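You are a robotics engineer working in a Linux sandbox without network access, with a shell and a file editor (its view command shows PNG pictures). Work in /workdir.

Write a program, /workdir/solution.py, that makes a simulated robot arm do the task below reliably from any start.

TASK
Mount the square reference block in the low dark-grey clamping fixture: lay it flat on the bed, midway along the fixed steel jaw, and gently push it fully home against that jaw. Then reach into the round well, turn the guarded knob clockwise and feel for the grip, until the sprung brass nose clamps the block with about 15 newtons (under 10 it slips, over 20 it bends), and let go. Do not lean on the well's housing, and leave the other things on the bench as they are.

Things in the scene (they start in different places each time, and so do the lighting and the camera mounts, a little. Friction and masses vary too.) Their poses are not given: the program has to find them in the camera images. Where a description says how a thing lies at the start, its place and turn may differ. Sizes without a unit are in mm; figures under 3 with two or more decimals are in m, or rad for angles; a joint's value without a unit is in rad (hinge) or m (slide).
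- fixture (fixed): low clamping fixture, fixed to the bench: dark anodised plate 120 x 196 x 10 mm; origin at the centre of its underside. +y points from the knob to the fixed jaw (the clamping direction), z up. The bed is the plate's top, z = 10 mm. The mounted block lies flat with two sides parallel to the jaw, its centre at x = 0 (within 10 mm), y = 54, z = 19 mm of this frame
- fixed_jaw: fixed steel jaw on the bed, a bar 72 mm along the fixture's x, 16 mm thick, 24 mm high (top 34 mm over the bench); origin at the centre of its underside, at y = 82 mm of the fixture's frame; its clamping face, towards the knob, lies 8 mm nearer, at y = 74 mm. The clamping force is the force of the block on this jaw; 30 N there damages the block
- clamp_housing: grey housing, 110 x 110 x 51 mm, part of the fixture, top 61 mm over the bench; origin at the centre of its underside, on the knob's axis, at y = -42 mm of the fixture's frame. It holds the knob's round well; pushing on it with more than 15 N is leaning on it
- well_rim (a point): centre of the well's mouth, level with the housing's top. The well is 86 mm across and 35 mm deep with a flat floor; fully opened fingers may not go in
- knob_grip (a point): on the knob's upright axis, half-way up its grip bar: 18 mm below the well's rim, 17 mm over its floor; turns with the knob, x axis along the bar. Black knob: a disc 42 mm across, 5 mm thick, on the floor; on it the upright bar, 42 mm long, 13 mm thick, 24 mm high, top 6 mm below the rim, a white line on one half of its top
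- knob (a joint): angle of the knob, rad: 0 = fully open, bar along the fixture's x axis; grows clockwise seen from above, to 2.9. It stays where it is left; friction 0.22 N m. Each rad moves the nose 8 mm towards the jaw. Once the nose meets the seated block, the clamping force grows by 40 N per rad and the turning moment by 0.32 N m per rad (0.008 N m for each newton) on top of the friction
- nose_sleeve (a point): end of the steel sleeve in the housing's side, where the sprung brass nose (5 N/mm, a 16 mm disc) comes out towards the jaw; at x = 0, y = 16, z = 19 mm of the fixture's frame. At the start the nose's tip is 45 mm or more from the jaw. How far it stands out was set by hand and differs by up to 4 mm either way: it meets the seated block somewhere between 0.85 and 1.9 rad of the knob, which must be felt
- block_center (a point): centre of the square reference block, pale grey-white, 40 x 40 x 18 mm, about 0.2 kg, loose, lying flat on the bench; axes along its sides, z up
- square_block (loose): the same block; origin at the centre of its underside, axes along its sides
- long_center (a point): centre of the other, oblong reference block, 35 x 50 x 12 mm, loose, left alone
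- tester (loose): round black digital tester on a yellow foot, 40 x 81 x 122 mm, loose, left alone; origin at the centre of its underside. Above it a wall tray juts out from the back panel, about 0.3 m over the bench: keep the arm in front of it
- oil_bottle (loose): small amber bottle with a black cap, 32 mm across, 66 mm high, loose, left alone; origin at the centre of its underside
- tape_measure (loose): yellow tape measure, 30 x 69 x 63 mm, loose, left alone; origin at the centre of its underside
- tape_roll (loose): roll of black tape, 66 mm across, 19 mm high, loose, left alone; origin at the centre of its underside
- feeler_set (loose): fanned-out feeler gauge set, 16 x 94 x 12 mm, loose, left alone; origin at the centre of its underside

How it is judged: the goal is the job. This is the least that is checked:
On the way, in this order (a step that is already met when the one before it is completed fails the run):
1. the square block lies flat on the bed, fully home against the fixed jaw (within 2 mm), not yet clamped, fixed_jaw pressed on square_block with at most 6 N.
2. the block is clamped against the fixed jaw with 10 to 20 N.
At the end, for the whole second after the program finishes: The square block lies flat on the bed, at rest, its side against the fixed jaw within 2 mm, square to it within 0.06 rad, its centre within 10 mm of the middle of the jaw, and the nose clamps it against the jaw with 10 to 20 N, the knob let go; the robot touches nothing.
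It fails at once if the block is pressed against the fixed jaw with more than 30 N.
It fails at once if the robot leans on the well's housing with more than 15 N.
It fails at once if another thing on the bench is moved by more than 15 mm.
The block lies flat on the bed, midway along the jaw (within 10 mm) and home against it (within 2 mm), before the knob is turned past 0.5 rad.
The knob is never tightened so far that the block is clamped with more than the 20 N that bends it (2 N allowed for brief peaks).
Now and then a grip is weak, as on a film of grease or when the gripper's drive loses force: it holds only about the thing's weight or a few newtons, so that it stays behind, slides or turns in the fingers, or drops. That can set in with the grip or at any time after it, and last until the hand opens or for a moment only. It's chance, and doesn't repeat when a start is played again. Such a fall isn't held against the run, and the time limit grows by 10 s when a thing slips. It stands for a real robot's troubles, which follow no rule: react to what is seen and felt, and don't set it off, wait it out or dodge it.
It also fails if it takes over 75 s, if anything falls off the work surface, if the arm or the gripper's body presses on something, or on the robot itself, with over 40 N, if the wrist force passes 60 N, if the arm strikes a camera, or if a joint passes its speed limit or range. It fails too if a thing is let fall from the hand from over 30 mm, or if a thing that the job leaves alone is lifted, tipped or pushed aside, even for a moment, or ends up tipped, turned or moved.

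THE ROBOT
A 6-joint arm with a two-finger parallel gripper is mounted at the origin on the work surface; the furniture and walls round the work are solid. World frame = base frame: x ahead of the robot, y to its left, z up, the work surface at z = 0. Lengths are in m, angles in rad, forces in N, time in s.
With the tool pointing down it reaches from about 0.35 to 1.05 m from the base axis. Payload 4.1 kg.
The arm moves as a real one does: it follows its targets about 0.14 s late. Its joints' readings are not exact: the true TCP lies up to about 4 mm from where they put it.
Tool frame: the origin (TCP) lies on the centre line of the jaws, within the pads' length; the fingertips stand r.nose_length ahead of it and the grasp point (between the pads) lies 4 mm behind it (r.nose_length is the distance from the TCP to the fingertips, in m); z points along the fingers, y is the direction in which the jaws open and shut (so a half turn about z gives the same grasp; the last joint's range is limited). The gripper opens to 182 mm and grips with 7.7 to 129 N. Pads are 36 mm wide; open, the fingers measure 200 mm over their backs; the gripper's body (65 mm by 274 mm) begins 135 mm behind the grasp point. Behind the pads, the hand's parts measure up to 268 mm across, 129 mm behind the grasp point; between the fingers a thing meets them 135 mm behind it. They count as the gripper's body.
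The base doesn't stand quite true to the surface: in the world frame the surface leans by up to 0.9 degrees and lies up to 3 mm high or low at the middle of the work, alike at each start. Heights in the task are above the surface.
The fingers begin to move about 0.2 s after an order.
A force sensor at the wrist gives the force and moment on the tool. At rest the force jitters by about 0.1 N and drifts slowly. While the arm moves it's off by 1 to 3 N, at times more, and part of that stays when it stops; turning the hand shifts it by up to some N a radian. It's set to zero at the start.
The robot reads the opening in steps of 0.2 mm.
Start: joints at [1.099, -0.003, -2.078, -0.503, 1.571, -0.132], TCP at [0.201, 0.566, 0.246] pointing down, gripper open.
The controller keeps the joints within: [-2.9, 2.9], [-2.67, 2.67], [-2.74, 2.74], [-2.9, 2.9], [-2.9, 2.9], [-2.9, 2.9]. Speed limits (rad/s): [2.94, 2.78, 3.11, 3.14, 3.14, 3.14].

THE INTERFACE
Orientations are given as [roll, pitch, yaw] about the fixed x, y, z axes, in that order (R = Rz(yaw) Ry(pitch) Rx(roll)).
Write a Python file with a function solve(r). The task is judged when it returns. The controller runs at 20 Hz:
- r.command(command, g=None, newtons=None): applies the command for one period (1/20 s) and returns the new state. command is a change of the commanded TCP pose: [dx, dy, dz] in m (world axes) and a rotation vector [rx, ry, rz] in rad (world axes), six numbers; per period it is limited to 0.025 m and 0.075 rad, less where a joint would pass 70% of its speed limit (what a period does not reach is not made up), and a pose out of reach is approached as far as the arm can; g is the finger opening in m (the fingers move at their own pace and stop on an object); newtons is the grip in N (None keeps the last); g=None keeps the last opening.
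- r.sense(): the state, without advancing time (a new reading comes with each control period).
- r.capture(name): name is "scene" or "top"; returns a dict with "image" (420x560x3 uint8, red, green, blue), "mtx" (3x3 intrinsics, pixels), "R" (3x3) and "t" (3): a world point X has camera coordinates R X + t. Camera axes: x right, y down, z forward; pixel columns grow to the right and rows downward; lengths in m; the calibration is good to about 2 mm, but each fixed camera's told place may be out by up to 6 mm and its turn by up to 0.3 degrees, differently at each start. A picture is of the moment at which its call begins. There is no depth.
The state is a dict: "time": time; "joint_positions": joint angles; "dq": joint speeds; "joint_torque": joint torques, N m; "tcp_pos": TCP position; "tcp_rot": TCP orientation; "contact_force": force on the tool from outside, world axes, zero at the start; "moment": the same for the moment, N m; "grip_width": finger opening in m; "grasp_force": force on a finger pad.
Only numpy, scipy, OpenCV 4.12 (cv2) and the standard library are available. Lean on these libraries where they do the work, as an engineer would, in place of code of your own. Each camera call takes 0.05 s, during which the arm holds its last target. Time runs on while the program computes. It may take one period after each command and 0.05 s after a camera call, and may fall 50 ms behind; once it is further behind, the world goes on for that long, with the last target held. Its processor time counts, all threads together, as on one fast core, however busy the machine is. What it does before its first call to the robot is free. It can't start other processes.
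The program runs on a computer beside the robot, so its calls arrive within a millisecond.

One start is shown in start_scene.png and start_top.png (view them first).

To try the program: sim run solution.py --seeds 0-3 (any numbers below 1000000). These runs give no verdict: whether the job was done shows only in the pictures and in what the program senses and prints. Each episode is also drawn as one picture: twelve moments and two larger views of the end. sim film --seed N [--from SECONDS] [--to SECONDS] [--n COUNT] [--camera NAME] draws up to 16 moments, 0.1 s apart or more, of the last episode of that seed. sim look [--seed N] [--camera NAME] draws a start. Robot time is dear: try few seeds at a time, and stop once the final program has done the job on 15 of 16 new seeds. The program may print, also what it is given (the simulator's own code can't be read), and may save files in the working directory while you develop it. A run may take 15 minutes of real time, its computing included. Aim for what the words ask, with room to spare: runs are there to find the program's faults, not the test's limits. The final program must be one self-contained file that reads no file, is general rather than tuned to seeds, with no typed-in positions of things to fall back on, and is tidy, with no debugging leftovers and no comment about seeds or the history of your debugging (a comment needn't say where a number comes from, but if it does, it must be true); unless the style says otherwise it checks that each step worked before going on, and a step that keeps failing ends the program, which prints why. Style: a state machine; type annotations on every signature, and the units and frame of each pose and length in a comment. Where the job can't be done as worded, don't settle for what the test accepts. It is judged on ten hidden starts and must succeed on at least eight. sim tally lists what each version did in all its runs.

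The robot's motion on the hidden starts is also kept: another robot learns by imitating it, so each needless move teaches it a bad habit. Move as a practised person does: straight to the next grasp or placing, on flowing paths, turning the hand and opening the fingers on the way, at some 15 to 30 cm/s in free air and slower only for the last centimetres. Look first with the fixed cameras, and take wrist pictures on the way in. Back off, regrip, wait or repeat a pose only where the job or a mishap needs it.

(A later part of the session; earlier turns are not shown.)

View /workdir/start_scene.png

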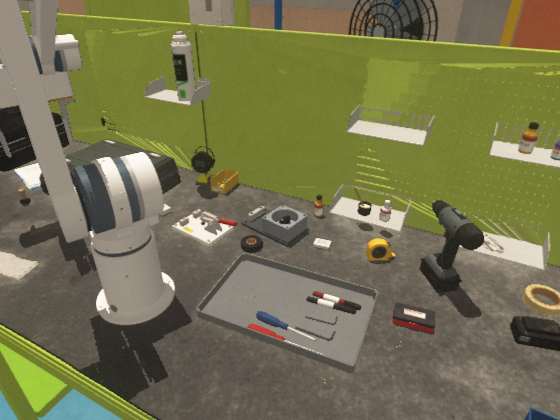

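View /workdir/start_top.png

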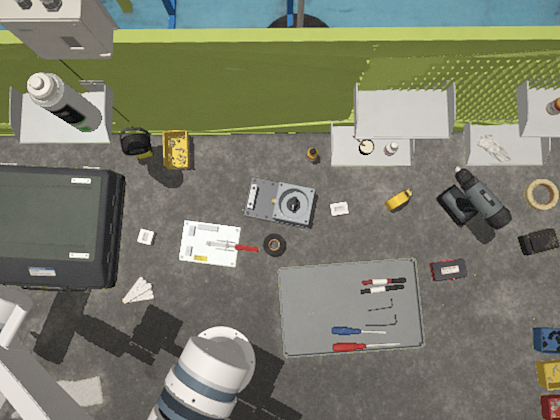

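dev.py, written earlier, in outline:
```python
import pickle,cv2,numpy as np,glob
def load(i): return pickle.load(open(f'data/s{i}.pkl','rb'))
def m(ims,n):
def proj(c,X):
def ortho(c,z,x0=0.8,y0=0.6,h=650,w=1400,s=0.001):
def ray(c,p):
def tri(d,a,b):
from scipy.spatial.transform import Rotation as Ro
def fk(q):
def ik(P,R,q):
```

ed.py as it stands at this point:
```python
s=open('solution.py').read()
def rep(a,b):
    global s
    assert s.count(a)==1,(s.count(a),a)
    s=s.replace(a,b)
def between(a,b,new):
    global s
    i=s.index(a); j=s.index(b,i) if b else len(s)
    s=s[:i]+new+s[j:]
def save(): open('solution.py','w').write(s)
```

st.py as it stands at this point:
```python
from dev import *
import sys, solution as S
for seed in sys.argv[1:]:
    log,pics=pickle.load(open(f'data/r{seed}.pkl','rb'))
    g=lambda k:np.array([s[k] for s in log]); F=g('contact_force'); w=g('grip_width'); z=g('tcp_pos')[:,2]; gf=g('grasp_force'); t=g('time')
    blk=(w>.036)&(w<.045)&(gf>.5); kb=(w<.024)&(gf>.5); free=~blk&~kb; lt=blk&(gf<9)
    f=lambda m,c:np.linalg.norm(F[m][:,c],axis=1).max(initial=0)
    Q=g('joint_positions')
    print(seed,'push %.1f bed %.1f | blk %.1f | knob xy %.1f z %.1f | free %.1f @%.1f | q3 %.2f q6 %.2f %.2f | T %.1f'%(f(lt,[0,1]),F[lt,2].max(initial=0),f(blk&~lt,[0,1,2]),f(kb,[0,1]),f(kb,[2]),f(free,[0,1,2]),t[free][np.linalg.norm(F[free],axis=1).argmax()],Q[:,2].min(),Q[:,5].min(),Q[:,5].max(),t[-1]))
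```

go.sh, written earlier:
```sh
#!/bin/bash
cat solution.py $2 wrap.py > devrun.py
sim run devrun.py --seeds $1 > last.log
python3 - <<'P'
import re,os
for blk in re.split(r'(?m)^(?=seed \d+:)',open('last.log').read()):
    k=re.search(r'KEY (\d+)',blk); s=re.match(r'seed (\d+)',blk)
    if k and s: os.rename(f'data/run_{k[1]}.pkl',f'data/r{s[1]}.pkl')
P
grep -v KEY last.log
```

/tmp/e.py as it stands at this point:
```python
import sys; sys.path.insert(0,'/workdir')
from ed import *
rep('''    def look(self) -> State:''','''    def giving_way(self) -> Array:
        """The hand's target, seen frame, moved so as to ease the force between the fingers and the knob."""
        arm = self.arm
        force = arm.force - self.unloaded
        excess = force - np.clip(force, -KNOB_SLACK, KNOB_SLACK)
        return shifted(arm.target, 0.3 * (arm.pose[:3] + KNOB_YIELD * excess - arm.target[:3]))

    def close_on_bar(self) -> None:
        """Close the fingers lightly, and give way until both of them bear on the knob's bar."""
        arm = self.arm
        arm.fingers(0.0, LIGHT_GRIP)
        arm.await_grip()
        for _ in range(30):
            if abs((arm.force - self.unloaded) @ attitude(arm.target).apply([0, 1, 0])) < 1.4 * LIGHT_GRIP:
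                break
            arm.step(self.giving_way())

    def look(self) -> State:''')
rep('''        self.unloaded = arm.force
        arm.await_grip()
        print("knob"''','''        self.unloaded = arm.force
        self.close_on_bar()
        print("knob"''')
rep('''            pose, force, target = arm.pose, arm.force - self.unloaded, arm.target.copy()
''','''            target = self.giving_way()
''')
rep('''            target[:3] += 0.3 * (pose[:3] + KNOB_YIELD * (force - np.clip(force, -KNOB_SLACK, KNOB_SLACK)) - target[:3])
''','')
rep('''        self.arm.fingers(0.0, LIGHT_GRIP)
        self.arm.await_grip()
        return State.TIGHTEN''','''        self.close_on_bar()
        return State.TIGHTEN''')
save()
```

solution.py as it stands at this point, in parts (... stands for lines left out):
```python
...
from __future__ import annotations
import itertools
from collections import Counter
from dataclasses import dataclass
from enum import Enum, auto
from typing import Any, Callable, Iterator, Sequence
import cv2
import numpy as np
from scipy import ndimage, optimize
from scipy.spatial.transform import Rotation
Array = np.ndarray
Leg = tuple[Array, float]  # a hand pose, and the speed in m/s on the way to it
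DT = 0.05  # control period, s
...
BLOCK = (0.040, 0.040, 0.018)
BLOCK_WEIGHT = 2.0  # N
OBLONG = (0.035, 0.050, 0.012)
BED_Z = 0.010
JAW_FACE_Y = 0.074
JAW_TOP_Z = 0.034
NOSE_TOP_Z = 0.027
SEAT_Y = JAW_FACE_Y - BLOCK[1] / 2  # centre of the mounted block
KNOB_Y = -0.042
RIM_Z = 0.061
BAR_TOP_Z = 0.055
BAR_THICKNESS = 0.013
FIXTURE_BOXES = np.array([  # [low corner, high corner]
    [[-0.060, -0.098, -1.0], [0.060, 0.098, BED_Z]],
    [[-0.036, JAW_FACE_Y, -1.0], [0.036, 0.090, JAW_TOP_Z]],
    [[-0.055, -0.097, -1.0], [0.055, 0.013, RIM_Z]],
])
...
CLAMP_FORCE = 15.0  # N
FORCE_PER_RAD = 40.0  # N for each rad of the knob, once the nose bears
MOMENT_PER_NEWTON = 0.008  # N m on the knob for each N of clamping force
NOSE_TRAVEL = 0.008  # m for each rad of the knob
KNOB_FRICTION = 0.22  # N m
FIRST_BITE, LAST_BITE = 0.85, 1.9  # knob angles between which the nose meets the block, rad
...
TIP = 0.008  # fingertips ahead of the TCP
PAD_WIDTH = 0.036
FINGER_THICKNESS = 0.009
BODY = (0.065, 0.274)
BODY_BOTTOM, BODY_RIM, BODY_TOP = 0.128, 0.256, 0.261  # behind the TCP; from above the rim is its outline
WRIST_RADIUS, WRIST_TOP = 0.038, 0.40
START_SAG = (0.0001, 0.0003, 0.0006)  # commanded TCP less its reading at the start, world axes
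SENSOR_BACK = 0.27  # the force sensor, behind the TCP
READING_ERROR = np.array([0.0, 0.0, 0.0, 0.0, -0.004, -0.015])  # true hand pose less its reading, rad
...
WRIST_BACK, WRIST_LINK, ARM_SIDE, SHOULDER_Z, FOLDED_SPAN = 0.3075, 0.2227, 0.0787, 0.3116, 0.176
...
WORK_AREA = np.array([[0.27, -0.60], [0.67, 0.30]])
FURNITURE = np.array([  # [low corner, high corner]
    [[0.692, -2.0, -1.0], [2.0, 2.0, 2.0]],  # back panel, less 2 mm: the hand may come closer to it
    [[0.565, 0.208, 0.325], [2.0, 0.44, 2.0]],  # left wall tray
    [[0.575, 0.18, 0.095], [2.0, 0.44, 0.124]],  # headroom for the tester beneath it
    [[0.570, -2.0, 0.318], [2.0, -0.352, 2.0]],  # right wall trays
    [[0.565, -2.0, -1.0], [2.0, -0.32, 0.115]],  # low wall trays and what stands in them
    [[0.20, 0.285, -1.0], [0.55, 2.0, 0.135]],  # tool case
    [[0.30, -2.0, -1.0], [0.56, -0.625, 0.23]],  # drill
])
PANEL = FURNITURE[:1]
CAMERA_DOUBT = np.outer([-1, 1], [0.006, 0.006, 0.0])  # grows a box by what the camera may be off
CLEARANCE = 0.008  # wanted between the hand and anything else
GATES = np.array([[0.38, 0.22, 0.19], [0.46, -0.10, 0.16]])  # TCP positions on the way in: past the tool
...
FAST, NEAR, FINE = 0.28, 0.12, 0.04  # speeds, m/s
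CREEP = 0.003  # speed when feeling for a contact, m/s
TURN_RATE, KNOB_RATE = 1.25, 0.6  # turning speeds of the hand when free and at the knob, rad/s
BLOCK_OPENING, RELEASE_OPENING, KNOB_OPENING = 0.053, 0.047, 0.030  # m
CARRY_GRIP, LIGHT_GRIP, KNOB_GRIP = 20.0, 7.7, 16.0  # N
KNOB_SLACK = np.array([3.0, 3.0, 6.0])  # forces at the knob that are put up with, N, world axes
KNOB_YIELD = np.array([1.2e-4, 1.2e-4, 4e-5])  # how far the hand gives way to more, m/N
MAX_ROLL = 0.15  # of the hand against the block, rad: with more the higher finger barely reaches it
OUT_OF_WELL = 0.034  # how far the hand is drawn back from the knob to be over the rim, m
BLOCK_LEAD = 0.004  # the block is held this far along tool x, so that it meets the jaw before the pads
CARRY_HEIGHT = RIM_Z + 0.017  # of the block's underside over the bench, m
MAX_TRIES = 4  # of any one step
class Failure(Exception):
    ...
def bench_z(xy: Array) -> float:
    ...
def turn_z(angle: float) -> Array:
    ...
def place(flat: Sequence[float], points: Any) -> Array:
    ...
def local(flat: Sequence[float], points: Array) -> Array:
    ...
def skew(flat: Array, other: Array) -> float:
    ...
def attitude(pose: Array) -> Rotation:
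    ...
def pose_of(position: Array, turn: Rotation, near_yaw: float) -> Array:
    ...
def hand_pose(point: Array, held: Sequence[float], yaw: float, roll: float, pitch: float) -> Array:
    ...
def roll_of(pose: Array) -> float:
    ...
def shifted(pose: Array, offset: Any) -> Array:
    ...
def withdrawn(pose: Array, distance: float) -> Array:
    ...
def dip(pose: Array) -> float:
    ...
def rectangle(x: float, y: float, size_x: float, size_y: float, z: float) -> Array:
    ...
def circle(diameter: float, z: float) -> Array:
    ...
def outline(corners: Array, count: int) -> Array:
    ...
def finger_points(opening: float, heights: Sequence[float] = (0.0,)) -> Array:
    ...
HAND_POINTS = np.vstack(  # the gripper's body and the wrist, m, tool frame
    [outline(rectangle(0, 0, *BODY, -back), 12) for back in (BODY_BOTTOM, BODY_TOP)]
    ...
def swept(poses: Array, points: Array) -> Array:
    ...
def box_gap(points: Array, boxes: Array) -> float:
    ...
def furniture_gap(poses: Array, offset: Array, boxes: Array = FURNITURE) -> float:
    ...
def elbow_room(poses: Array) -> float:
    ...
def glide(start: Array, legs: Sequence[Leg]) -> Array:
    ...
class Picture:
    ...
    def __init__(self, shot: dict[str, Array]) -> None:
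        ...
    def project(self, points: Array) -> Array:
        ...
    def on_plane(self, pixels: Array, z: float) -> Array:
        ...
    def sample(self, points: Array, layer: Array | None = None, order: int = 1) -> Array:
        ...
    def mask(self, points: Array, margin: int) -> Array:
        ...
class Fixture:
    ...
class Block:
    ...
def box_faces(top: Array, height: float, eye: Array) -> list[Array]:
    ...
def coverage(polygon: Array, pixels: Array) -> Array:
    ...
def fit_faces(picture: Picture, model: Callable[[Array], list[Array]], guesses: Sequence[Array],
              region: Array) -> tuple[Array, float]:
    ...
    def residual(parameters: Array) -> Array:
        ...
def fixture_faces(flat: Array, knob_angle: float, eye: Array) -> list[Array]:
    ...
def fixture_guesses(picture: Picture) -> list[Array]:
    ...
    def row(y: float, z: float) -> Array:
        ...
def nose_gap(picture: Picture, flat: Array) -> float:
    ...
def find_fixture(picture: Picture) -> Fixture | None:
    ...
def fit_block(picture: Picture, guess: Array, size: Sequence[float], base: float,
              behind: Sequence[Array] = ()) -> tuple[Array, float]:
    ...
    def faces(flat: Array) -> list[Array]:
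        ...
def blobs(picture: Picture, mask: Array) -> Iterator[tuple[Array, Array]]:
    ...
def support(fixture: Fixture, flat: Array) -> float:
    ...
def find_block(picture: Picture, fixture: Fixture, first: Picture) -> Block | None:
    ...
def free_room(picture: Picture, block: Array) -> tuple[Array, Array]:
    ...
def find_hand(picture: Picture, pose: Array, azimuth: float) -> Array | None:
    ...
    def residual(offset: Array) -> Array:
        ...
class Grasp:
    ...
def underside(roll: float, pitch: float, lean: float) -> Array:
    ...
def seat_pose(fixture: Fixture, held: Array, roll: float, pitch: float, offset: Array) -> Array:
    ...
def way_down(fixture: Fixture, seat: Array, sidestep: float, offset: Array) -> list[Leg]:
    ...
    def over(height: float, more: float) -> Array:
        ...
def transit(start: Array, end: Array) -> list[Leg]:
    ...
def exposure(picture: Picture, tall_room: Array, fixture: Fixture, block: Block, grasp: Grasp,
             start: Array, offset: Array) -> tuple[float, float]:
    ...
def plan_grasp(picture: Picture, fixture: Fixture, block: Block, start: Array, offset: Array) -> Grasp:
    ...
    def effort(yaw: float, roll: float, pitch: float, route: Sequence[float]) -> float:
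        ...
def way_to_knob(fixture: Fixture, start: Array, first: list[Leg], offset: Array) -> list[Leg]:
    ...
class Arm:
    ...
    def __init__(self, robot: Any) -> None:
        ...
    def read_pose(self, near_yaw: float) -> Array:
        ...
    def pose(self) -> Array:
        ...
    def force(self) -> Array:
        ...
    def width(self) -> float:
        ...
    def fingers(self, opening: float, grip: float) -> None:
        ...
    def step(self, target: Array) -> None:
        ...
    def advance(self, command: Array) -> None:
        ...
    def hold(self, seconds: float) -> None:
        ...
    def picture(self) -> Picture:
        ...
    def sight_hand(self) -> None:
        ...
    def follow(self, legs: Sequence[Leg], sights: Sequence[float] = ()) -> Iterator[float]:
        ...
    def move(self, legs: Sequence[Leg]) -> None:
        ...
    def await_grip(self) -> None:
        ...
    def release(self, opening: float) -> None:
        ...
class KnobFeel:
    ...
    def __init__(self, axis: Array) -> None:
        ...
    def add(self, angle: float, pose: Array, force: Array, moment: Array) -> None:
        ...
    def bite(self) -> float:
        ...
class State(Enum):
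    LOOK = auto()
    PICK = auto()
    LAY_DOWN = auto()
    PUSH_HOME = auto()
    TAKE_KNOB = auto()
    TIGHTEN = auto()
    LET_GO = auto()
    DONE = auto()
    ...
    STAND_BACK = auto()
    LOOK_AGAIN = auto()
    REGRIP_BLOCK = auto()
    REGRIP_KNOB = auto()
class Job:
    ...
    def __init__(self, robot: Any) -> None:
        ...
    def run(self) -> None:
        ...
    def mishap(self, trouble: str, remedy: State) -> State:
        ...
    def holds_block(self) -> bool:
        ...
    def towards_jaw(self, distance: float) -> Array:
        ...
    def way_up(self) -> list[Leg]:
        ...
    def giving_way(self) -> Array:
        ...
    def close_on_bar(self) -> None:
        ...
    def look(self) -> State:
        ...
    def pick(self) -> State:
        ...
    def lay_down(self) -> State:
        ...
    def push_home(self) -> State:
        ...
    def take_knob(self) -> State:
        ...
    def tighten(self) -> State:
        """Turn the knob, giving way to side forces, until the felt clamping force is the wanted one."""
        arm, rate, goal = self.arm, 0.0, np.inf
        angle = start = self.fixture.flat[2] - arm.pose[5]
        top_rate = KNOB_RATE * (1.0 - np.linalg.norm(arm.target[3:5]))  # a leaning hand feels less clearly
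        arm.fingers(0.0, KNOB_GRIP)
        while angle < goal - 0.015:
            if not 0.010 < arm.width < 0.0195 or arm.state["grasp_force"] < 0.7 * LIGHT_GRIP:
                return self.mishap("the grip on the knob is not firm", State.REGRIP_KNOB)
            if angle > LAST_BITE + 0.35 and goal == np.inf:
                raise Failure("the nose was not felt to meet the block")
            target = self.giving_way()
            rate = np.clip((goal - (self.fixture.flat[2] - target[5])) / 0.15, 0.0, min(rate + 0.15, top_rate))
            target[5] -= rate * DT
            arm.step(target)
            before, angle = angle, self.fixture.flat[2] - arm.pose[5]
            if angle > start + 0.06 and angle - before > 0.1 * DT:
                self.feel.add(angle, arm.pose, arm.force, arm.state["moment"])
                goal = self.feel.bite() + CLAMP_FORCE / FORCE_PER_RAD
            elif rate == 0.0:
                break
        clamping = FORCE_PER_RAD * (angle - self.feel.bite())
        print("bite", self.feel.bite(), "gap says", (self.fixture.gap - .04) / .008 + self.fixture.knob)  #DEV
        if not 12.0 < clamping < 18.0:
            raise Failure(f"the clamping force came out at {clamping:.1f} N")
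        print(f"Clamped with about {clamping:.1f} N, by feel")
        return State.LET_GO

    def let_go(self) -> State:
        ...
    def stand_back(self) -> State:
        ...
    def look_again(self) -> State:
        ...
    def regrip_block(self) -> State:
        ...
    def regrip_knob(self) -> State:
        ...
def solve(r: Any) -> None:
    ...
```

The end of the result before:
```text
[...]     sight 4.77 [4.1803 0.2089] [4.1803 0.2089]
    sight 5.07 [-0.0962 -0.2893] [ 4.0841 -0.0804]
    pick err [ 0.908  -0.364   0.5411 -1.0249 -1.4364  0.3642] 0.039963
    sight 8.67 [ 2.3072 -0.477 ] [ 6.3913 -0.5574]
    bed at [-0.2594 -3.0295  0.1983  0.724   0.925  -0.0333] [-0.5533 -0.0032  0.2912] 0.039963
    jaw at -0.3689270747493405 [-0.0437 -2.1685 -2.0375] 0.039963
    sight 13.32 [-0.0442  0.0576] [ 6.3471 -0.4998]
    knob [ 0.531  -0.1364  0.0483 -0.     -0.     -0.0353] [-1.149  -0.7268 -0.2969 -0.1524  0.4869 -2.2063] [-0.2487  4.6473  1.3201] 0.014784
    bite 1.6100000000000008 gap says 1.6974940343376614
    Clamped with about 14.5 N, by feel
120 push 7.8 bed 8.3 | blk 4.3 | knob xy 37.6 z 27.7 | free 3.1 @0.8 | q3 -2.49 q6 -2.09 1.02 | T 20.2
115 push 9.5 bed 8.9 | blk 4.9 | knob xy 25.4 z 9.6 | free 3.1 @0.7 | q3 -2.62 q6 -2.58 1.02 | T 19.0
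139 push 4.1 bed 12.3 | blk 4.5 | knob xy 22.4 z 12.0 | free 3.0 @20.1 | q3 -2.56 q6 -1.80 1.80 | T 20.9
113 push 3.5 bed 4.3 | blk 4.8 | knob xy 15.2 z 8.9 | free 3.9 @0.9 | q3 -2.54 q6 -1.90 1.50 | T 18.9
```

```bash
cd /workdir && export OMP_NUM_THREADS=1 OPENBLAS_NUM_THREADS=1 && cat > kz.py <<'E'
from dev import *
import sys
for seed in sys.argv[1:]:
    log,pics=pickle.load(open(f'data/r{seed}.pkl','rb'))
    i=next(i for i,s in enumerate(log) if s['grip_width']<.028 and s['grasp_force']>.5); P0=np.array(log[i+50]['tcp_pos'])
    print(seed)
    for s in log[i-6:i+36]: print('%.2f'%s['time'],((s['tcp_pos']-P0)*1e3).round(2),((s['target'][:3]-P0)*1e3).round(2),np.round(s['contact_force'],1),'w %.1f g %.1f'%(s['grip_width']*1e3,s['grasp_force']),s['n'])
E
python3 kz.py 120 139
```

```text
120
13.31 [-3.34 -1.84  4.87] [ 1.03 -2.48  2.23] [ 0.1  0.2 -0.1] w 30.0 g 0.0 7.7
13.36 [-3.47 -1.79  2.45] [ 1.24 -2.48  1.25] [-0.2  0.3 -0.3] w 30.0 g 0.0 7.7
13.41 [-3.65 -1.63  0.38] [ 1.35 -2.48  0.74] [-0.4  0.6 -0.7] w 30.0 g 0.0 7.7
13.46 [-3.39 -1.77 -0.95] [ 1.39 -2.48  0.55] [-0.4  0.4 -1.3] w 30.0 g 0.0 7.7
13.51 [-2.27 -2.58 -1.01] [ 1.39 -2.48  0.51] [ 0.   0.1 -1.1] w 30.0 g 0.0 7.7
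13.56 [-0.59 -3.74 -0.12] [ 1.39 -2.48  0.51] [ 0.3 -0.8 -0.3] w 24.5 g 0.0 7.7
13.61 [ 0.18 -4.01  0.27] [ 1.39 -2.48  0.51] [-13.9  10.3  -1.2] w 21.5 g 6.9 7.7
13.66 [ 0.3  -3.76  0.26] [ 1.39 -2.48  0.51] [-13.7  11.2  -1.5] w 21.0 g 6.7 7.7
13.71 [ 0.4  -3.41  0.25] [ 1.39 -2.48  0.51] [-13.9  14.2  -0.1] w 20.3 g 7.6 7.7
13.76 [ 0.49 -3.22  0.24] [ 1.39 -2.48  0.51] [-15.2  14.4   0.1] w 19.9 g 7.4 7.7
13.81 [ 0.52 -3.06  0.22] [ 1.39 -2.48  0.51] [-14.8  14.6   0.3] w 19.6 g 7.5 7.7
13.86 [ 0.58 -3.02  0.26] [ 0.71 -2.24  0.42] [-16.   14.4   0.3] w 19.6 g 7.5 7.7
13.91 [ 0.53 -3.03  0.21] [ 0.2  -2.07  0.37] [-15.7  13.8   0.5] w 19.6 g 7.5 7.7
13.96 [ 0.58 -3.02  0.24] [-0.16 -1.97  0.33] [-15.7  14.    0.6] w 19.6 g 7.5 7.7
14.01 [ 0.58 -3.02  0.25] [-0.4 -1.9  0.3] [-15.9  14.    0.8] w 19.6 g 7.5 7.7
14.06 [ 0.56 -3.02  0.23] [-0.57 -1.84  0.28] [-15.8  14.    0.4] w 19.6 g 7.5 7.7
14.11 [ 0.53 -3.    0.2 ] [-0.7  -1.81  0.27] [-15.8  14.2   0.7] w 19.6 g 7.5 7.7
14.16 [ 0.55 -2.98  0.21] [-0.79 -1.77  0.25] [-15.8  13.8   0.8] w 19.6 g 7.5 7.7
14.21 [ 0.62 -3.03  0.33] [-0.85 -1.75  0.24] [-12.7  13.7  -4.9] w 19.6 g 7.2 7.7
14.26 [ 0.5  -2.8   0.34] [-0.76 -1.75  0.26] [-7.5 14.7 -5.9] w 18.9 g 7.5 7.7
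14.31 [ 0.37 -2.61  0.32] [-0.54 -1.65  0.29] [-2.7 15.1 -8.3] w 18.7 g 7.6 7.7
14.36 [ 0.32 -2.56  0.32] [-0.27 -1.51  0.28] [-1.1 14.9 -8.9] w 18.5 g 7.6 7.7
14.41 [ 0.28 -2.62  0.35] [-0.09 -1.4   0.27] [-2.4 14.7 -8.4] w 18.2 g 7.6 7.7
14.46 [ 0.25 -2.54  0.3 ] [ 0.02 -1.35  0.28] [-2.7 15.1 -8.4] w 18.2 g 7.6 7.7
14.51 [ 0.25 -2.57  0.3 ] [ 0.09 -1.28  0.27] [-2.8 14.9 -8.1] w 18.2 g 7.6 7.7
14.56 [ 0.27 -2.59  0.35] [ 0.14 -1.24  0.27] [-2.7 15.  -8. ] w 18.2 g 7.6 7.7
14.61 [ 0.27 -2.6   0.33] [ 0.18 -1.22  0.28] [-2.6 14.8 -7.9] w 18.2 g 7.6 7.7
14.66 [ 0.29 -2.59  0.34] [ 0.2  -1.21  0.29] [-2.5 15.2 -8.2] w 18.2 g 7.6 7.7
14.71 [ 0.27 -2.55  0.3 ] [ 0.23 -1.19  0.29] [-2.7 14.8 -8.2] w 18.2 g 7.6 7.7
14.76 [ 0.28 -2.58  0.33] [ 0.24 -1.18  0.28] [-2.6 15.  -8.4] w 18.2 g 7.6 7.7
14.81 [ 0.27 -2.56  0.3 ] [ 0.25 -1.18  0.28] [-2.7 14.9 -8.1] w 18.2 g 7.6 7.7
14.86 [ 0.28 -2.6   0.36] [ 0.26 -1.17  0.27] [-2.8 14.7 -8.2] w 18.2 g 7.6 7.7
14.91 [ 0.27 -2.58  0.33] [ 0.26 -1.18  0.29] [-2.7 15.1 -8.2] w 18.2 g 7.6 7.7
14.96 [ 0.31 -2.38  0.28] [ 0.26 -1.17  0.28] [-5.7 15.  -6.7] w 17.8 g 7.6 7.7
15.01 [ 0.41 -2.11  0.28] [ 0.18 -1.11  0.28] [-11.2  14.2  -4. ] w 17.3 g 7.6 7.7
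15.06 [ 0.42 -1.98  0.25] [-0.05 -1.01  0.28] [-13.6  14.3  -2.6] w 17.1 g 7.6 7.7
15.11 [ 0.44 -1.98  0.28] [-0.29 -0.9   0.27] [-13.8  13.7  -2.4] w 17.1 g 7.5 7.7
15.16 [ 0.42 -1.94  0.24] [-0.47 -0.84  0.27] [-13.8  14.   -2.3] w 17.1 g 7.5 7.7
15.21 [ 0.43 -1.95  0.24] [-0.59 -0.78  0.26] [-14.   13.9  -2.4] w 17.1 g 7.5 7.7
15.26 [ 0.43 -1.92  0.26] [-0.68 -0.74  0.26] [-14.   14.   -2.5] w 17.1 g 7.5 7.7
15.31 [ 0.3  -1.75  0.17] [-0.74 -0.71  0.26] [-9.4 14.5  1.3] w 16.6 g 7.7 7.7
15.36 [ 0.22 -0.57 -0.04] [-0.66 -0.61  0.23] [-25.   28.1  27.7] w 13.2 g 16.1 16.0
139
14.51 [-1.01 -1.21  4.58] [-0.16 -0.65  1.31] [ 0.5 -0.  -0.6] w 30.0 g 0.0 7.7
14.56 [-1.92 -0.72  1.98] [-0.16 -0.65  0.5 ] [ 0.   0.2 -0.8] w 30.0 g 0.0 7.7
14.61 [-2.04 -0.61  0.51] [-0.16 -0.65  0.12] [-0.1  0.  -0.5] w 30.0 g 0.0 7.7
14.66 [-1.68 -0.87 -0.05] [-0.16 -0.65  0.01] [ 0.3 -0.  -0.5] w 30.0 g 0.0 7.7
14.71 [-1.3  -1.08 -0.16] [-0.16 -0.65 -0.01] [ 0.2 -0.2 -0.2] w 30.0 g 0.0 7.7
14.76 [-1.02 -1.23 -0.03] [-0.16 -0.65 -0.01] [-0.1  0.1 -0. ] w 24.5 g 0.0 7.7
14.81 [-0.52 -0.66  0.09] [-0.16 -0.65 -0.01] [10.7 19.6  0.9] w 15.2 g 9.7 7.7
14.86 [-0.15 -0.14  0.12] [-0.16 -0.65 -0.01] [ 9.6 12.4 -1.3] w 13.9 g 7.5 7.7
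14.91 [-0.2  -0.16  0.08] [-0.16 -0.65 -0.01] [10.  11.4 -1.5] w 13.6 g 7.6 7.7
14.96 [-0.18 -0.18  0.12] [ 0.08 -0.19  0.02] [10.3 11.6 -1.8] w 13.6 g 7.6 7.7
15.01 [-0.16 -0.16  0.13] [0.25 0.13 0.05] [10.  11.7 -1.6] w 13.6 g 7.6 7.7
15.06 [-0.17 -0.15  0.11] [0.37 0.36 0.07] [10.  11.9 -1.6] w 13.6 g 7.7 7.7
15.11 [-0.2  -0.15  0.1 ] [0.46 0.54 0.09] [10.4 12.  -1.4] w 13.6 g 7.7 7.7
15.16 [-0.21 -0.16  0.1 ] [0.52 0.66 0.09] [10.2 12.1 -1.7] w 13.6 g 7.7 7.7
15.21 [-0.15 -0.15  0.14] [0.55 0.75 0.09] [10.3 11.7 -1.8] w 13.6 g 7.7 7.7
15.26 [-0.16 -0.14  0.11] [0.6  0.8  0.11] [10.5 11.7 -1.8] w 13.6 g 7.7 7.7
15.31 [-0.15 -0.14  0.13] [0.64 0.84 0.11] [ 9.9 12.  -1.5] w 13.6 g 7.7 7.7
15.36 [-0.14 -0.16  0.1 ] [0.64 0.87 0.11] [10.1 12.  -1.4] w 13.6 g 7.7 7.7
15.41 [-0.15 -0.17  0.13] [0.66 0.9  0.11] [ 9.8 12.  -1.6] w 13.6 g 7.7 7.7
15.46 [-0.16 -0.14  0.13] [0.65 0.91 0.12] [10.1 12.  -1.6] w 13.6 g 7.7 7.7
15.51 [-0.14 -0.18  0.13] [0.66 0.92 0.12] [ 9.7 12.2 -1.4] w 13.6 g 7.7 7.7
15.56 [-0.16 -0.13  0.12] [0.65 0.93 0.12] [ 9.8 12.3 -1.3] w 13.6 g 7.7 7.7
15.61 [-0.17 -0.14  0.13] [0.65 0.95 0.12] [10.  12.1 -1.5] w 13.6 g 7.7 7.7
15.66 [-0.15 -0.16  0.14] [0.64 0.96 0.12] [10.  12.4 -1.6] w 13.6 g 7.7 7.7
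15.71 [-0.18 -0.14  0.1 ] [0.65 0.97 0.13] [ 9.9 12.2 -1.3] w 13.6 g 7.7 7.7
15.76 [-0.18 -0.13  0.12] [0.64 0.97 0.12] [10.  12.  -1.7] w 13.6 g 7.7 7.7
15.81 [-0.18 -0.13  0.1 ] [0.64 0.97 0.12] [ 9.8 12.1 -1.4] w 13.6 g 7.7 7.7
15.86 [-0.12 -0.2   0.17] [0.63 0.98 0.11] [ 9.8 12.2 -1.4] w 13.6 g 7.7 7.7
15.91 [-0.15 -0.19  0.14] [0.64 0.96 0.13] [ 9.7 12.2 -1.5] w 13.6 g 7.7 7.7
15.96 [-0.16 -0.16  0.14] [0.64 0.95 0.13] [ 9.8 12.2 -1.5] w 13.6 g 7.7 7.7
16.01 [-0.17 -0.14  0.1 ] [0.64 0.96 0.13] [ 9.8 12.2 -1.6] w 13.6 g 7.7 7.7
16.06 [-0.13 -0.16  0.13] [0.63 0.97 0.12] [ 9.9 12.2 -1.8] w 13.6 g 7.7 7.7
16.11 [-0.18 -0.13  0.1 ] [0.65 0.97 0.12] [ 9.5 12.3 -1.8] w 13.6 g 7.7 7.7
16.16 [-0.17 -0.16  0.13] [0.62 0.98 0.12] [ 9.6 11.9 -1.6] w 13.6 g 7.7 7.7
16.21 [-0.16 -0.17  0.14] [0.62 0.97 0.12] [ 9.8 12.3 -1.6] w 13.6 g 7.7 7.7
16.26 [-0.15 -0.13  0.13] [0.62 0.96 0.13] [10.  12.  -1.5] w 13.6 g 7.7 7.7
16.31 [-0.15 -0.17  0.14] [0.64 0.97 0.13] [ 9.8 12.2 -1.5] w 13.6 g 7.7 7.7
16.36 [-0.17 -0.13  0.11] [0.64 0.96 0.13] [ 9.9 12.1 -1.5] w 13.6 g 7.7 7.7
16.41 [-0.15 -0.15  0.13] [0.64 0.97 0.12] [ 9.8 12.3 -1.4] w 13.6 g 7.7 7.7
16.46 [-0.08 -0.06  0.13] [0.64 0.97 0.12] [18.   7.  -9.6] w 12.9 g 16.0 16.0
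16.51 [-0.06  0.    0.15] [0.96 0.81 0.09] [14.9  3.2 -8.5] w 12.9 g 16.0 16.0
16.56 [-0.03  0.03  0.15] [1.07 0.59 0.08] [14.1  2.4 -6.9] w 12.9 g 16.0 16.0
```

```bash
cd /workdir && export OMP_NUM_THREADS=1 OPENBLAS_NUM_THREADS=1 && cat > /tmp/e.py <<'E'
import sys; sys.path.insert(0,'/workdir')
from ed import *
between('    def giving_way(self)','    def look(self)','''    def close_on_bar(self) -> None:
        """Close the fingers lightly; if only one meets the knob's bar, shift over until the other is about to."""
        arm = self.arm
        across = attitude(arm.target).apply([0.0, 1.0, 0.0])
        arm.fingers(0.0, LIGHT_GRIP)
        arm.await_grip()
        for _ in range(15):
            push, off_centre = (arm.force - self.unloaded) @ across, (arm.width - BAR_THICKNESS) / 2
            if off_centre < 0.0013 or abs(push) < LIGHT_GRIP:
                break
            lead = np.sign(push) * (off_centre + 0.0008)  # a little more, for the joints' friction
            arm.step(np.r_[arm.pose[:3] + lead * across, arm.target[3:]])

''')
rep('''            target = self.giving_way()
''','''            force, target = arm.force - self.unloaded, arm.target.copy()
''')
rep('''            target[5] -= rate * DT
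''','''            target[5] -= rate * DT
            excess = force - np.clip(force, -KNOB_SLACK, KNOB_SLACK)
            target[:3] += 0.3 * (arm.pose[:3] + KNOB_YIELD * excess - target[:3])
''')
save()
E
python3 /tmp/e.py; ./go.sh 120,107,112,0 | grep -v -e drawn -e '^....[A-Z_]*.[0-9.]*$' -e printed -e sight; python3 st.py 120 107 112 0; python3 kz.py 120 | head -30
```

```text
seed 120: ran (20.18 s, 0.38 s of it while the program computed)
  peaks (forces smoothed over 0.04 s; joint_speed as a share of its limit): {'wrist_N': 29.05, 'joint_speed': 0.39}
    Fixture(flat=array([ 0.5475, -0.2023,  0.0961]), knob=0.005483366162862047, gap=0.05050513465332081) Block(flat=array([0.4621, 0.2198, 0.7513]), base=0.0) 0.7513165748211783 0.0 0.0
    pick err [-1.1545  0.8963 -0.4107  0.4144  0.7699  1.6918] 0.039963
    bed at [-0.5671 -2.6794  0.5325  0.0244  1.4228  0.607 ] [ 0.5493  0.0699 -0.4252] 0.039963
    jaw at 1.3105575761027681 [ 0.1299 -2.5045 -1.8767] 0.039963
    knob [ 0.5512 -0.2441  0.0476 -0.     -0.21    0.0906] [ 0.4534  1.6993 -0.0227  2.2935 -1.2869 -2.5328] [-13.599   14.1158  -4.6971] 0.015246000000000001
    bite 1.3200000000000005 gap says 1.3186251978279628
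    Clamped with about 14.5 N, by feel
seed 107: ran (20.14 s, 0.44 s of it while the program computed)
  peaks (forces smoothed over 0.04 s; joint_speed as a share of its limit): {'wrist_N': 21.38, 'joint_speed': 0.39}
    Fixture(flat=array([ 0.5517, -0.0881,  0.1397]), knob=0.08110226152980726, gap=0.049271699491235) Block(flat=array([ 0.4987, -0.3765,  2.2792]), base=0.0) 0.7092241462287765 0.01 0.16
    pick err [-0.2881  0.008  -0.1143  0.0188  0.3872 -0.0227] 0.039963
    bed at [ 0.9977 -2.8126 -0.1103  1.6031 -1.1073  0.1218] [-0.7137  0.1332  0.9619] 0.039963
    jaw at 0.6297569732281387 [-0.1184 -3.0399 -1.8656] 0.040194
    knob [ 0.5574 -0.1297  0.0482 -0.     -0.1     0.0586] [-0.6572  0.053  -0.1966  2.0446 -0.2575 -1.416 ] [ 1.5824 17.244   0.5895] 0.014322
    bite 1.2450000000000006 gap says 1.2400646979341818
    Clamped with about 14.6 N, by feel
seed 112: ran (16.23 s, 0.33 s of it while the program computed)
  peaks (forces smoothed over 0.04 s; joint_speed as a share of its limit): {'wrist_N': 28.52, 'joint_speed': 0.42}
    Fixture(flat=array([ 0.5697, -0.0266, -0.2853]), knob=0.20154895580820342, gap=0.04543369031851596) Block(flat=array([0.4681, 0.1601, 1.6359]), base=0.0) 1.6359296025116041 0.15 0.0
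    pick err [ 0.4395  0.1205  0.0455  1.2802 -0.1722 -0.3696] 0.040425
    bed at [-0.5986 -2.1223  0.2664 -0.6439  0.1192 -0.0193] [0.149  0.4789 0.0156] 0.040656
    jaw at -0.1935064817020415 [-2.0145 -6.2102  5.0693] 0.040656
    knob [ 0.5577 -0.0669  0.0485 -0.     -0.1    -0.4868] [ 0.4945 -0.6762  0.5772  0.8588 -2.0518 -1.8462] [ 1.3035  0.5357 -1.465 ] 0.014091000000000001
    bite 0.9500000000000002 gap says 0.8807602456226986
    Clamped with about 14.5 N, by feel
seed 0: ran (18.53 s, 0.48 s of it while the program computed)
  peaks (forces smoothed over 0.04 s; joint_speed as a share of its limit): {'wrist_N': 19.0, 'joint_speed': 0.33}
    Fixture(flat=array([ 0.5107, -0.1214, -0.2939]), knob=0.035209601888724906, gap=0.04873152771269157) Block(flat=array([ 0.4856, -0.2964,  1.1859]), base=0.0) 1.1859431351964451 0.0 -0.16
    pick err [-0.4328 -0.0426 -0.2443  0.0751  0.9515 -0.0519] 0.039963
    bed at [-0.5522 -2.7761 -0.0716 -0.5522 -0.8413  1.0965] [-0.9775  0.1456  2.0691] 0.039963
    jaw at -1.04723926707243 [-0.1111 -3.8914  0.5513] 0.039963
    knob [ 0.4986 -0.1616  0.0482 -0.     -0.     -0.3291] [ 0.1684 -0.1241  0.3342  1.397  -1.7705 -1.5466] [-0.3245  0.8074  2.1396] 0.013629
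    bite 1.1450000000000005 gap says 1.1266505659751709
    Clamped with about 14.4 N, by feel
120 push 8.2 bed 8.3 | blk 4.5 | knob xy 26.3 z 11.9 | free 3.1 @2.6 | q3 -2.49 q6 -2.09 1.00 | T 18.8
107 push 4.4 bed 8.5 | blk 5.3 | knob xy 22.7 z 10.5 | free 3.0 @0.8 | q3 -2.57 q6 -2.05 1.09 | T 18.7
112 push 13.9 bed 4.7 | blk 4.2 | knob xy 27.2 z 10.4 | free 3.1 @2.6 | q3 -2.66 q6 -1.49 1.31 | T 14.8
0 push 6.7 bed 9.2 | blk 3.3 | knob xy 13.4 z 16.2 | free 3.4 @0.8 | q3 -2.52 q6 -1.81 1.33 | T 17.1
120
13.13 [-5.06 -1.25  4.08] [-0.66 -1.9   1.46] [ 0.5  0.1 -0.3] w 30.0 g 0.0 7.7
13.18 [-5.19 -1.15  1.64] [-0.45 -1.91  0.47] [ 0.2 -0.2 -0.2] w 30.0 g 0.0 7.7
13.23 [-5.37 -1.05 -0.41] [-0.35 -1.91 -0.04] [ 0.5  0.1 -0.5] w 30.0 g 0.0 7.7
13.28 [-4.99 -1.27 -1.64] [-0.31 -1.91 -0.22] [-0.3  0.3 -0.5] w 30.0 g 0.0 7.7
13.33 [-3.72 -2.17 -1.6 ] [-0.3  -1.91 -0.26] [-0.4  0.3 -0.4] w 30.0 g 0.0 7.7
13.38 [-2.11 -3.27 -0.79] [-0.3  -1.91 -0.26] [ 0.   0.3 -0.4] w 24.5 g 0.0 7.7
13.43 [-1.38 -3.51 -0.42] [-0.3  -1.91 -0.26] [-14.1   9.7  -1. ] w 21.7 g 6.5 7.7
13.48 [-1.25 -3.23 -0.43] [-0.3  -1.91 -0.26] [-13.1  12.3  -0.7] w 21.3 g 7.2 7.7
13.53 [-1.16 -2.97 -0.42] [-0.3  -1.91 -0.26] [-14.3  14.3  -0.1] w 20.6 g 7.6 7.7
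13.58 [-1.06 -2.74 -0.43] [-0.3  -1.91 -0.26] [-14.4  15.    0.1] w 20.1 g 7.8 7.7
13.63 [-1.06 -2.59 -0.47] [-0.3  -1.91 -0.26] [-16.4  14.2   0.7] w 19.9 g 7.5 7.7
13.68 [-0.97 -2.5  -0.43] [-1.43  1.63 -0.55] [-15.3  14.   -0. ] w 19.9 g 7.4 7.7
13.73 [-0.84 -2.22 -0.43] [-1.35  1.71 -0.51] [-14.3  13.5  -0.1] w 19.2 g 7.5 7.7
13.78 [-0.48 -1.41 -0.43] [-1.19  1.65 -0.51] [-14.6  14.1   0.8] w 17.6 g 7.5 7.7
13.83 [-0.23 -0.67 -0.47] [-0.75  1.66 -0.48] [-14.7  14.4  -1.3] w 16.2 g 7.5 7.7
13.88 [ 0.16 -0.21 -0.28] [-0.44  1.7  -0.52] [-13.6  14.1  -4.7] w 15.2 g 7.5 7.7
13.93 [ 0.12  0.47 -0.38] [-0.63  1.52 -0.45] [-20.9  15.9   6.7] w 13.2 g 15.9 16.0
13.98 [ 0.07  0.54 -0.3 ] [-1.03  1.66 -0.42] [-16.2   9.8  -2.4] w 13.2 g 15.8 16.0
14.03 [ 0.09  0.59 -0.24] [-1.16  1.55 -0.38] [-11.6   7.8  -7.1] w 12.9 g 15.9 16.0
14.08 [ 0.03  0.62 -0.24] [-1.09  1.43 -0.35] [-7.9  6.5 -9.7] w 12.9 g 15.9 16.0
14.13 [ 0.01  0.61 -0.24] [-0.91  1.3  -0.36] [ -6.4   4.8 -11.6] w 12.9 g 15.9 16.0
14.18 [ 0.06  0.6  -0.2 ] [-0.74  1.15 -0.39] [ -5.8   4.5 -11.9] w 12.9 g 15.9 16.0
14.23 [ 0.06  0.56 -0.17] [-0.59  1.03 -0.4 ] [ -6.2   4.4 -10.5] w 12.9 g 15.9 16.0
14.28 [ 0.03  0.53 -0.2 ] [-0.5   0.92 -0.38] [-6.5  3.9 -9.2] w 12.9 g 16.0 16.0
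14.33 [ 0.07  0.52 -0.17] [-0.45  0.83 -0.36] [-6.4  3.6 -8.1] w 12.9 g 16.0 16.0
14.38 [ 0.06  0.51 -0.16] [-0.41  0.75 -0.33] [-7.5  2.8 -6.7] w 12.9 g 16.0 16.0
14.43 [ 0.04  0.52 -0.2 ] [-0.42  0.67 -0.28] [-7.4  1.9 -6.4] w 12.9 g 16.1 16.0
14.48 [ 0.07  0.45 -0.13] [-0.43  0.63 -0.26] [-7.8  2.  -5.3] w 12.9 g 16.1 16.0
14.53 [ 0.    0.43 -0.16] [-0.44  0.57 -0.22] [-6.4  3.1 -4.4] w 12.9 g 16.1 16.0
```

```bash
cd /workdir && export OMP_NUM_THREADS=1 OPENBLAS_NUM_THREADS=1 && cat > pz.py <<'E'
from dev import *
import sys
for seed in sys.argv[1:]:
    log,pics=pickle.load(open(f'data/r{seed}.pkl','rb'))
    i=max(i for i,s in enumerate(log) if .036<s['grip_width']<.045 and s['grasp_force']>.5); P0=np.array(log[i]['tcp_pos'])
    print(seed)
    for s in log[i-32:i+3]: print('%.2f'%s['time'],((s['tcp_pos']-P0)*1e3).round(2),((s['target'][:3]-P0)*1e3).round(2),np.round(s['contact_force'],1),'w %.1f g %.1f'%(s['grip_width']*1e3,s['grasp_force']),s['g'])
E
python3 pz.py 112 120
```

```text
112
6.43 [-0.85 -1.59  1.92] [-0.57 -1.78  1.3 ] [-0.   0.  -2.5] w 40.7 g 7.5 0.0
6.48 [-0.83 -1.88  1.45] [-0.56 -1.78  1.28] [-0.1 -0.2 -2.4] w 40.7 g 7.5 0.0
6.53 [-0.69 -2.05  1.39] [-0.56 -1.78  1.13] [-0.2 -0.1 -2.5] w 40.7 g 7.5 0.0
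6.58 [-0.5  -2.06  1.57] [-0.56 -1.78  0.98] [-0.1  0.  -2.1] w 40.7 g 7.5 0.0
6.63 [-0.32 -2.07  1.76] [-0.56 -1.78  0.83] [ 0.   0.1 -2.2] w 40.7 g 7.5 0.0
6.68 [-0.23 -2.11  1.86] [-0.56 -1.78  0.68] [-0.1 -0.2 -2.1] w 40.7 g 7.5 0.0
6.73 [-0.21 -2.09  1.76] [-0.56 -1.78  0.53] [ 0.3  0.4 -2.1] w 40.7 g 7.5 0.0
6.78 [-0.29 -2.12  1.39] [-0.56 -1.78  0.38] [ 0.  -0.2 -2.2] w 40.7 g 7.5 0.0
6.83 [-0.43 -2.11  0.92] [-0.56 -1.78  0.23] [-0.  -0.1 -2.3] w 40.7 g 7.5 0.0
6.88 [-0.64 -2.08  0.46] [-0.56 -1.78  0.08] [-0.  -0.6 -2. ] w 40.7 g 7.5 0.0
6.93 [-0.7  -2.06  0.14] [-0.56 -1.78 -0.07] [ 0.1 -0.  -2.1] w 40.7 g 7.5 0.0
6.98 [-0.62 -2.06  0.05] [-0.56 -1.78 -0.22] [ 0.1  0.2 -0.4] w 40.7 g 7.7 0.0
7.03 [-0.48 -2.09  0.03] [-0.34 -1.01  0.25] [ 0.3 -0.  -0.4] w 40.7 g 7.7 0.0
7.08 [-0.44 -2.11  0.03] [-0.3  -0.89  0.25] [-0.1  0.2 -0.7] w 40.7 g 7.6 0.0
7.13 [-0.28 -2.11  0.12] [-0.3  -0.86  0.25] [ 0.6 -0.2 -1.5] w 40.7 g 7.6 0.0
7.18 [-0.21 -2.13  0.11] [-0.29 -0.84  0.25] [ 0.3  0.1 -2.3] w 40.7 g 7.5 0.0
7.23 [-0.17 -2.1   0.16] [-0.28 -0.81  0.25] [ 0.2  0.5 -2.1] w 40.7 g 7.5 0.0
7.28 [-0.17 -1.84  0.17] [-0.27 -0.78  0.25] [ 0.5  0.2 -2. ] w 40.7 g 7.5 0.0
7.33 [-0.09 -1.32  0.23] [-0.23 -0.63  0.25] [ 0.3  0.1 -1.8] w 40.7 g 7.5 0.0
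7.38 [-0.12 -0.83  0.19] [-0.19 -0.49  0.25] [ 0.2  0.1 -2.4] w 40.7 g 7.5 0.0
7.43 [-0.1  -0.44  0.22] [-0.14 -0.35  0.25] [ 0.3  0.3 -2.2] w 40.7 g 7.5 0.0
7.48 [-0.02 -0.31  0.26] [-0.1  -0.2   0.25] [ 0.  -0.7 -2.1] w 40.7 g 7.5 0.0
7.53 [ 0.05 -0.27  0.3 ] [-0.06 -0.06  0.25] [-0.2 -1.5 -2.4] w 40.7 g 7.5 0.0
7.58 [ 0.13 -0.27  0.34] [-0.02  0.09  0.25] [-0.7 -1.7 -2.4] w 40.7 g 7.5 0.0
7.63 [ 0.13 -0.28  0.3 ] [0.03 0.23 0.25] [ 0.1 -1.7 -1.2] w 40.7 g 7.5 0.0
7.68 [-0.02 -0.24  0.03] [0.07 0.37 0.25] [ 0.4 -1.5  0.5] w 40.7 g 7.7 0.0
7.73 [ 0.01 -0.25 -0.05] [0.11 0.52 0.26] [-1.2 -1.5  2.2] w 40.7 g 7.9 0.0
7.78 [ 0.07 -0.24 -0.11] [0.15 0.66 0.32] [-1.6 -1.6  3.5] w 40.7 g 8.0 0.0
7.83 [ 0.09 -0.17 -0.13] [0.19 0.81 0.39] [-2.1 -6.5  4.7] w 40.7 g 8.0 0.0
7.88 [ 0.06 -0.03 -0.09] [ 0.   -0.46  0.39] [ -1.7 -13.3   2.2] w 40.7 g 7.9 0.047
7.93 [ 0.05 -0.02 -0.01] [ 0.   -0.46  0.39] [ -1.8 -13.8  -0.7] w 40.7 g 7.7 0.047
7.98 [ 0.07 -0.01  0.07] [ 0.   -0.46  0.39] [ -1.8 -13.6  -1.9] w 40.7 g 7.6 0.047
8.03 [0. 0. 0.] [ 0.   -0.46  0.39] [ -2.  -13.3  -1.9] w 40.7 g 7.6 0.047
8.08 [0.14 0.68 0.04] [ 0.   -0.46  0.39] [ 0.  -0.5 -0.3] w 44.4 g 0.0 0.047
8.13 [0.13 0.71 0.03] [-0.03 -0.46  0.5 ] [-0.1  0.3 -0.1] w 46.0 g 0.0 0.053
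120
8.73 [-0.08 -3.07 -1.54] [-0.07 -1.9  -0.7 ] [-0.6 -1.7  6.1] w 40.0 g 7.7 0.0
8.78 [-0.02 -3.04 -1.5 ] [-0.08 -1.86 -0.7 ] [-0.1 -1.5  6.3] w 40.0 g 7.7 0.0
8.83 [-0.04 -2.94 -1.54] [-0.08 -1.83 -0.7 ] [-0.3 -1.4  6. ] w 40.0 g 7.7 0.0
8.88 [ 0.   -2.92 -1.52] [-0.09 -1.73 -0.7 ] [-0.3 -0.9  6. ] w 40.0 g 7.7 0.0
8.93 [ 0.04 -2.85 -1.5 ] [-0.09 -1.7  -0.7 ] [-0.6 -1.3  6.2] w 40.0 g 7.7 0.0
8.98 [-0.   -2.82 -1.54] [-0.1  -1.66 -0.7 ] [-0.5 -1.2  6.1] w 40.0 g 7.7 0.0
9.03 [ 0.01 -2.75 -1.53] [-0.1  -1.62 -0.7 ] [-0.2 -1.8  6.1] w 40.0 g 7.7 0.0
9.08 [ 0.02 -2.68 -1.54] [-0.1  -1.56 -0.7 ] [-0.3 -1.4  6.1] w 40.0 g 7.7 0.0
9.13 [ 0.03 -2.68 -1.56] [-0.11 -1.49 -0.7 ] [-0.2 -1.3  6.2] w 40.0 g 7.7 0.0
9.18 [ 0.05 -2.64 -1.52] [-0.11 -1.46 -0.7 ] [-0.4 -1.4  5.9] w 40.0 g 7.7 0.0
9.23 [ 0.06 -2.62 -1.51] [-0.12 -1.43 -0.7 ] [-0.3 -1.4  6. ] w 40.0 g 7.7 0.0
9.28 [ 0.07 -2.54 -1.55] [-0.12 -1.4  -0.7 ] [-0.4 -1.3  5.9] w 40.0 g 7.7 0.0
9.33 [ 0.06 -2.5  -1.57] [-0.12 -1.35 -0.7 ] [-0.5 -1.3  6. ] w 40.0 g 7.7 0.0
9.38 [ 0.1  -2.46 -1.54] [-0.13 -1.31 -0.7 ] [-0.4 -1.4  5.9] w 40.0 g 7.7 0.0
9.43 [ 0.08 -2.45 -1.56] [-0.13 -1.28 -0.7 ] [-0.4 -1.4  6.1] w 40.0 g 7.7 0.0
9.48 [ 0.1  -2.41 -1.54] [-0.13 -1.25 -0.7 ] [-0.1 -1.3  6. ] w 40.0 g 7.7 0.0
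9.53 [ 0.13 -2.4  -1.52] [-0.14 -1.22 -0.7 ] [-0.5 -1.5  5.9] w 40.0 g 7.7 0.0
9.58 [ 0.13 -2.35 -1.53] [-0.14 -1.19 -0.7 ] [-0.4 -1.5  6. ] w 40.0 g 7.7 0.0
9.63 [ 0.13 -2.34 -1.53] [-0.14 -1.16 -0.7 ] [-0.2 -1.2  5.9] w 40.0 g 7.7 0.0
9.68 [ 0.15 -2.29 -1.54] [-0.15 -1.13 -0.7 ] [-0.1 -1.3  5.9] w 40.0 g 7.7 0.0
9.73 [ 0.1  -2.27 -1.55] [-0.15 -1.1  -0.7 ] [-0.2 -1.6  4.1] w 40.0 g 7.7 0.0
9.78 [ 0.2  -2.16 -1.43] [-0.15 -1.07 -0.7 ] [-0.6 -1.1 -2.4] w 40.0 g 7.7 0.0
9.83 [ 0.53 -1.57 -1.15] [-0.16 -0.99 -0.7 ] [ 0.7 -0.3 -2.5] w 40.0 g 7.7 0.0
9.88 [ 0.46 -1.17 -0.84] [-0.17 -0.84 -0.7 ] [ 0.2  0.  -2.5] w 40.0 g 7.7 0.0
9.93 [ 0.16 -0.74 -0.59] [-0.19 -0.69 -0.7 ] [-0.1 -0.1 -2.4] w 40.0 g 7.7 0.0
9.98 [ 0.07 -0.4  -0.27] [-0.2  -0.54 -0.7 ] [ 0.1 -0.3 -2.3] w 40.0 g 7.7 0.0
10.03 [ 0.11 -0.16 -0.03] [-0.22 -0.39 -0.7 ] [-0.3  0.  -2.3] w 40.0 g 7.7 0.0
10.08 [ 0.25 -0.02  0.18] [-0.23 -0.24 -0.7 ] [ 0.1  0.2 -2.4] w 40.0 g 7.7 0.0
10.13 [ 0.24 -0.01  0.17] [-0.25 -0.09 -0.7 ] [-0.3 -2.4 -2.3] w 40.0 g 7.7 0.0
10.18 [0.23 0.02 0.15] [ 0.27 -0.3  -0.7 ] [-0.1 -2.7 -2.6] w 40.0 g 7.7 0.047
10.23 [0.02 0.01 0.02] [ 0.27 -0.3  -0.7 ] [ 1.4 -5.9 -2.2] w 40.0 g 7.7 0.047
10.28 [-0.06  0.04 -0.06] [ 0.27 -0.3  -0.7 ] [ 1.9 -8.  -1.7] w 40.0 g 7.7 0.047
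10.33 [0. 0. 0.] [ 0.27 -0.3  -0.7 ] [ 2.1 -8.  -1.7] w 40.0 g 7.7 0.047
10.38 [ 0.    0.18 -0.04] [ 0.27 -0.3  -0.7 ] [ 0.5 -1.   0.7] w 43.9 g 0.0 0.047
10.43 [-0.24  0.31 -0.25] [ 0.27 -0.3  -0.7 ] [0.4 0.3 0.1] w 46.0 g 0.0 0.047
```

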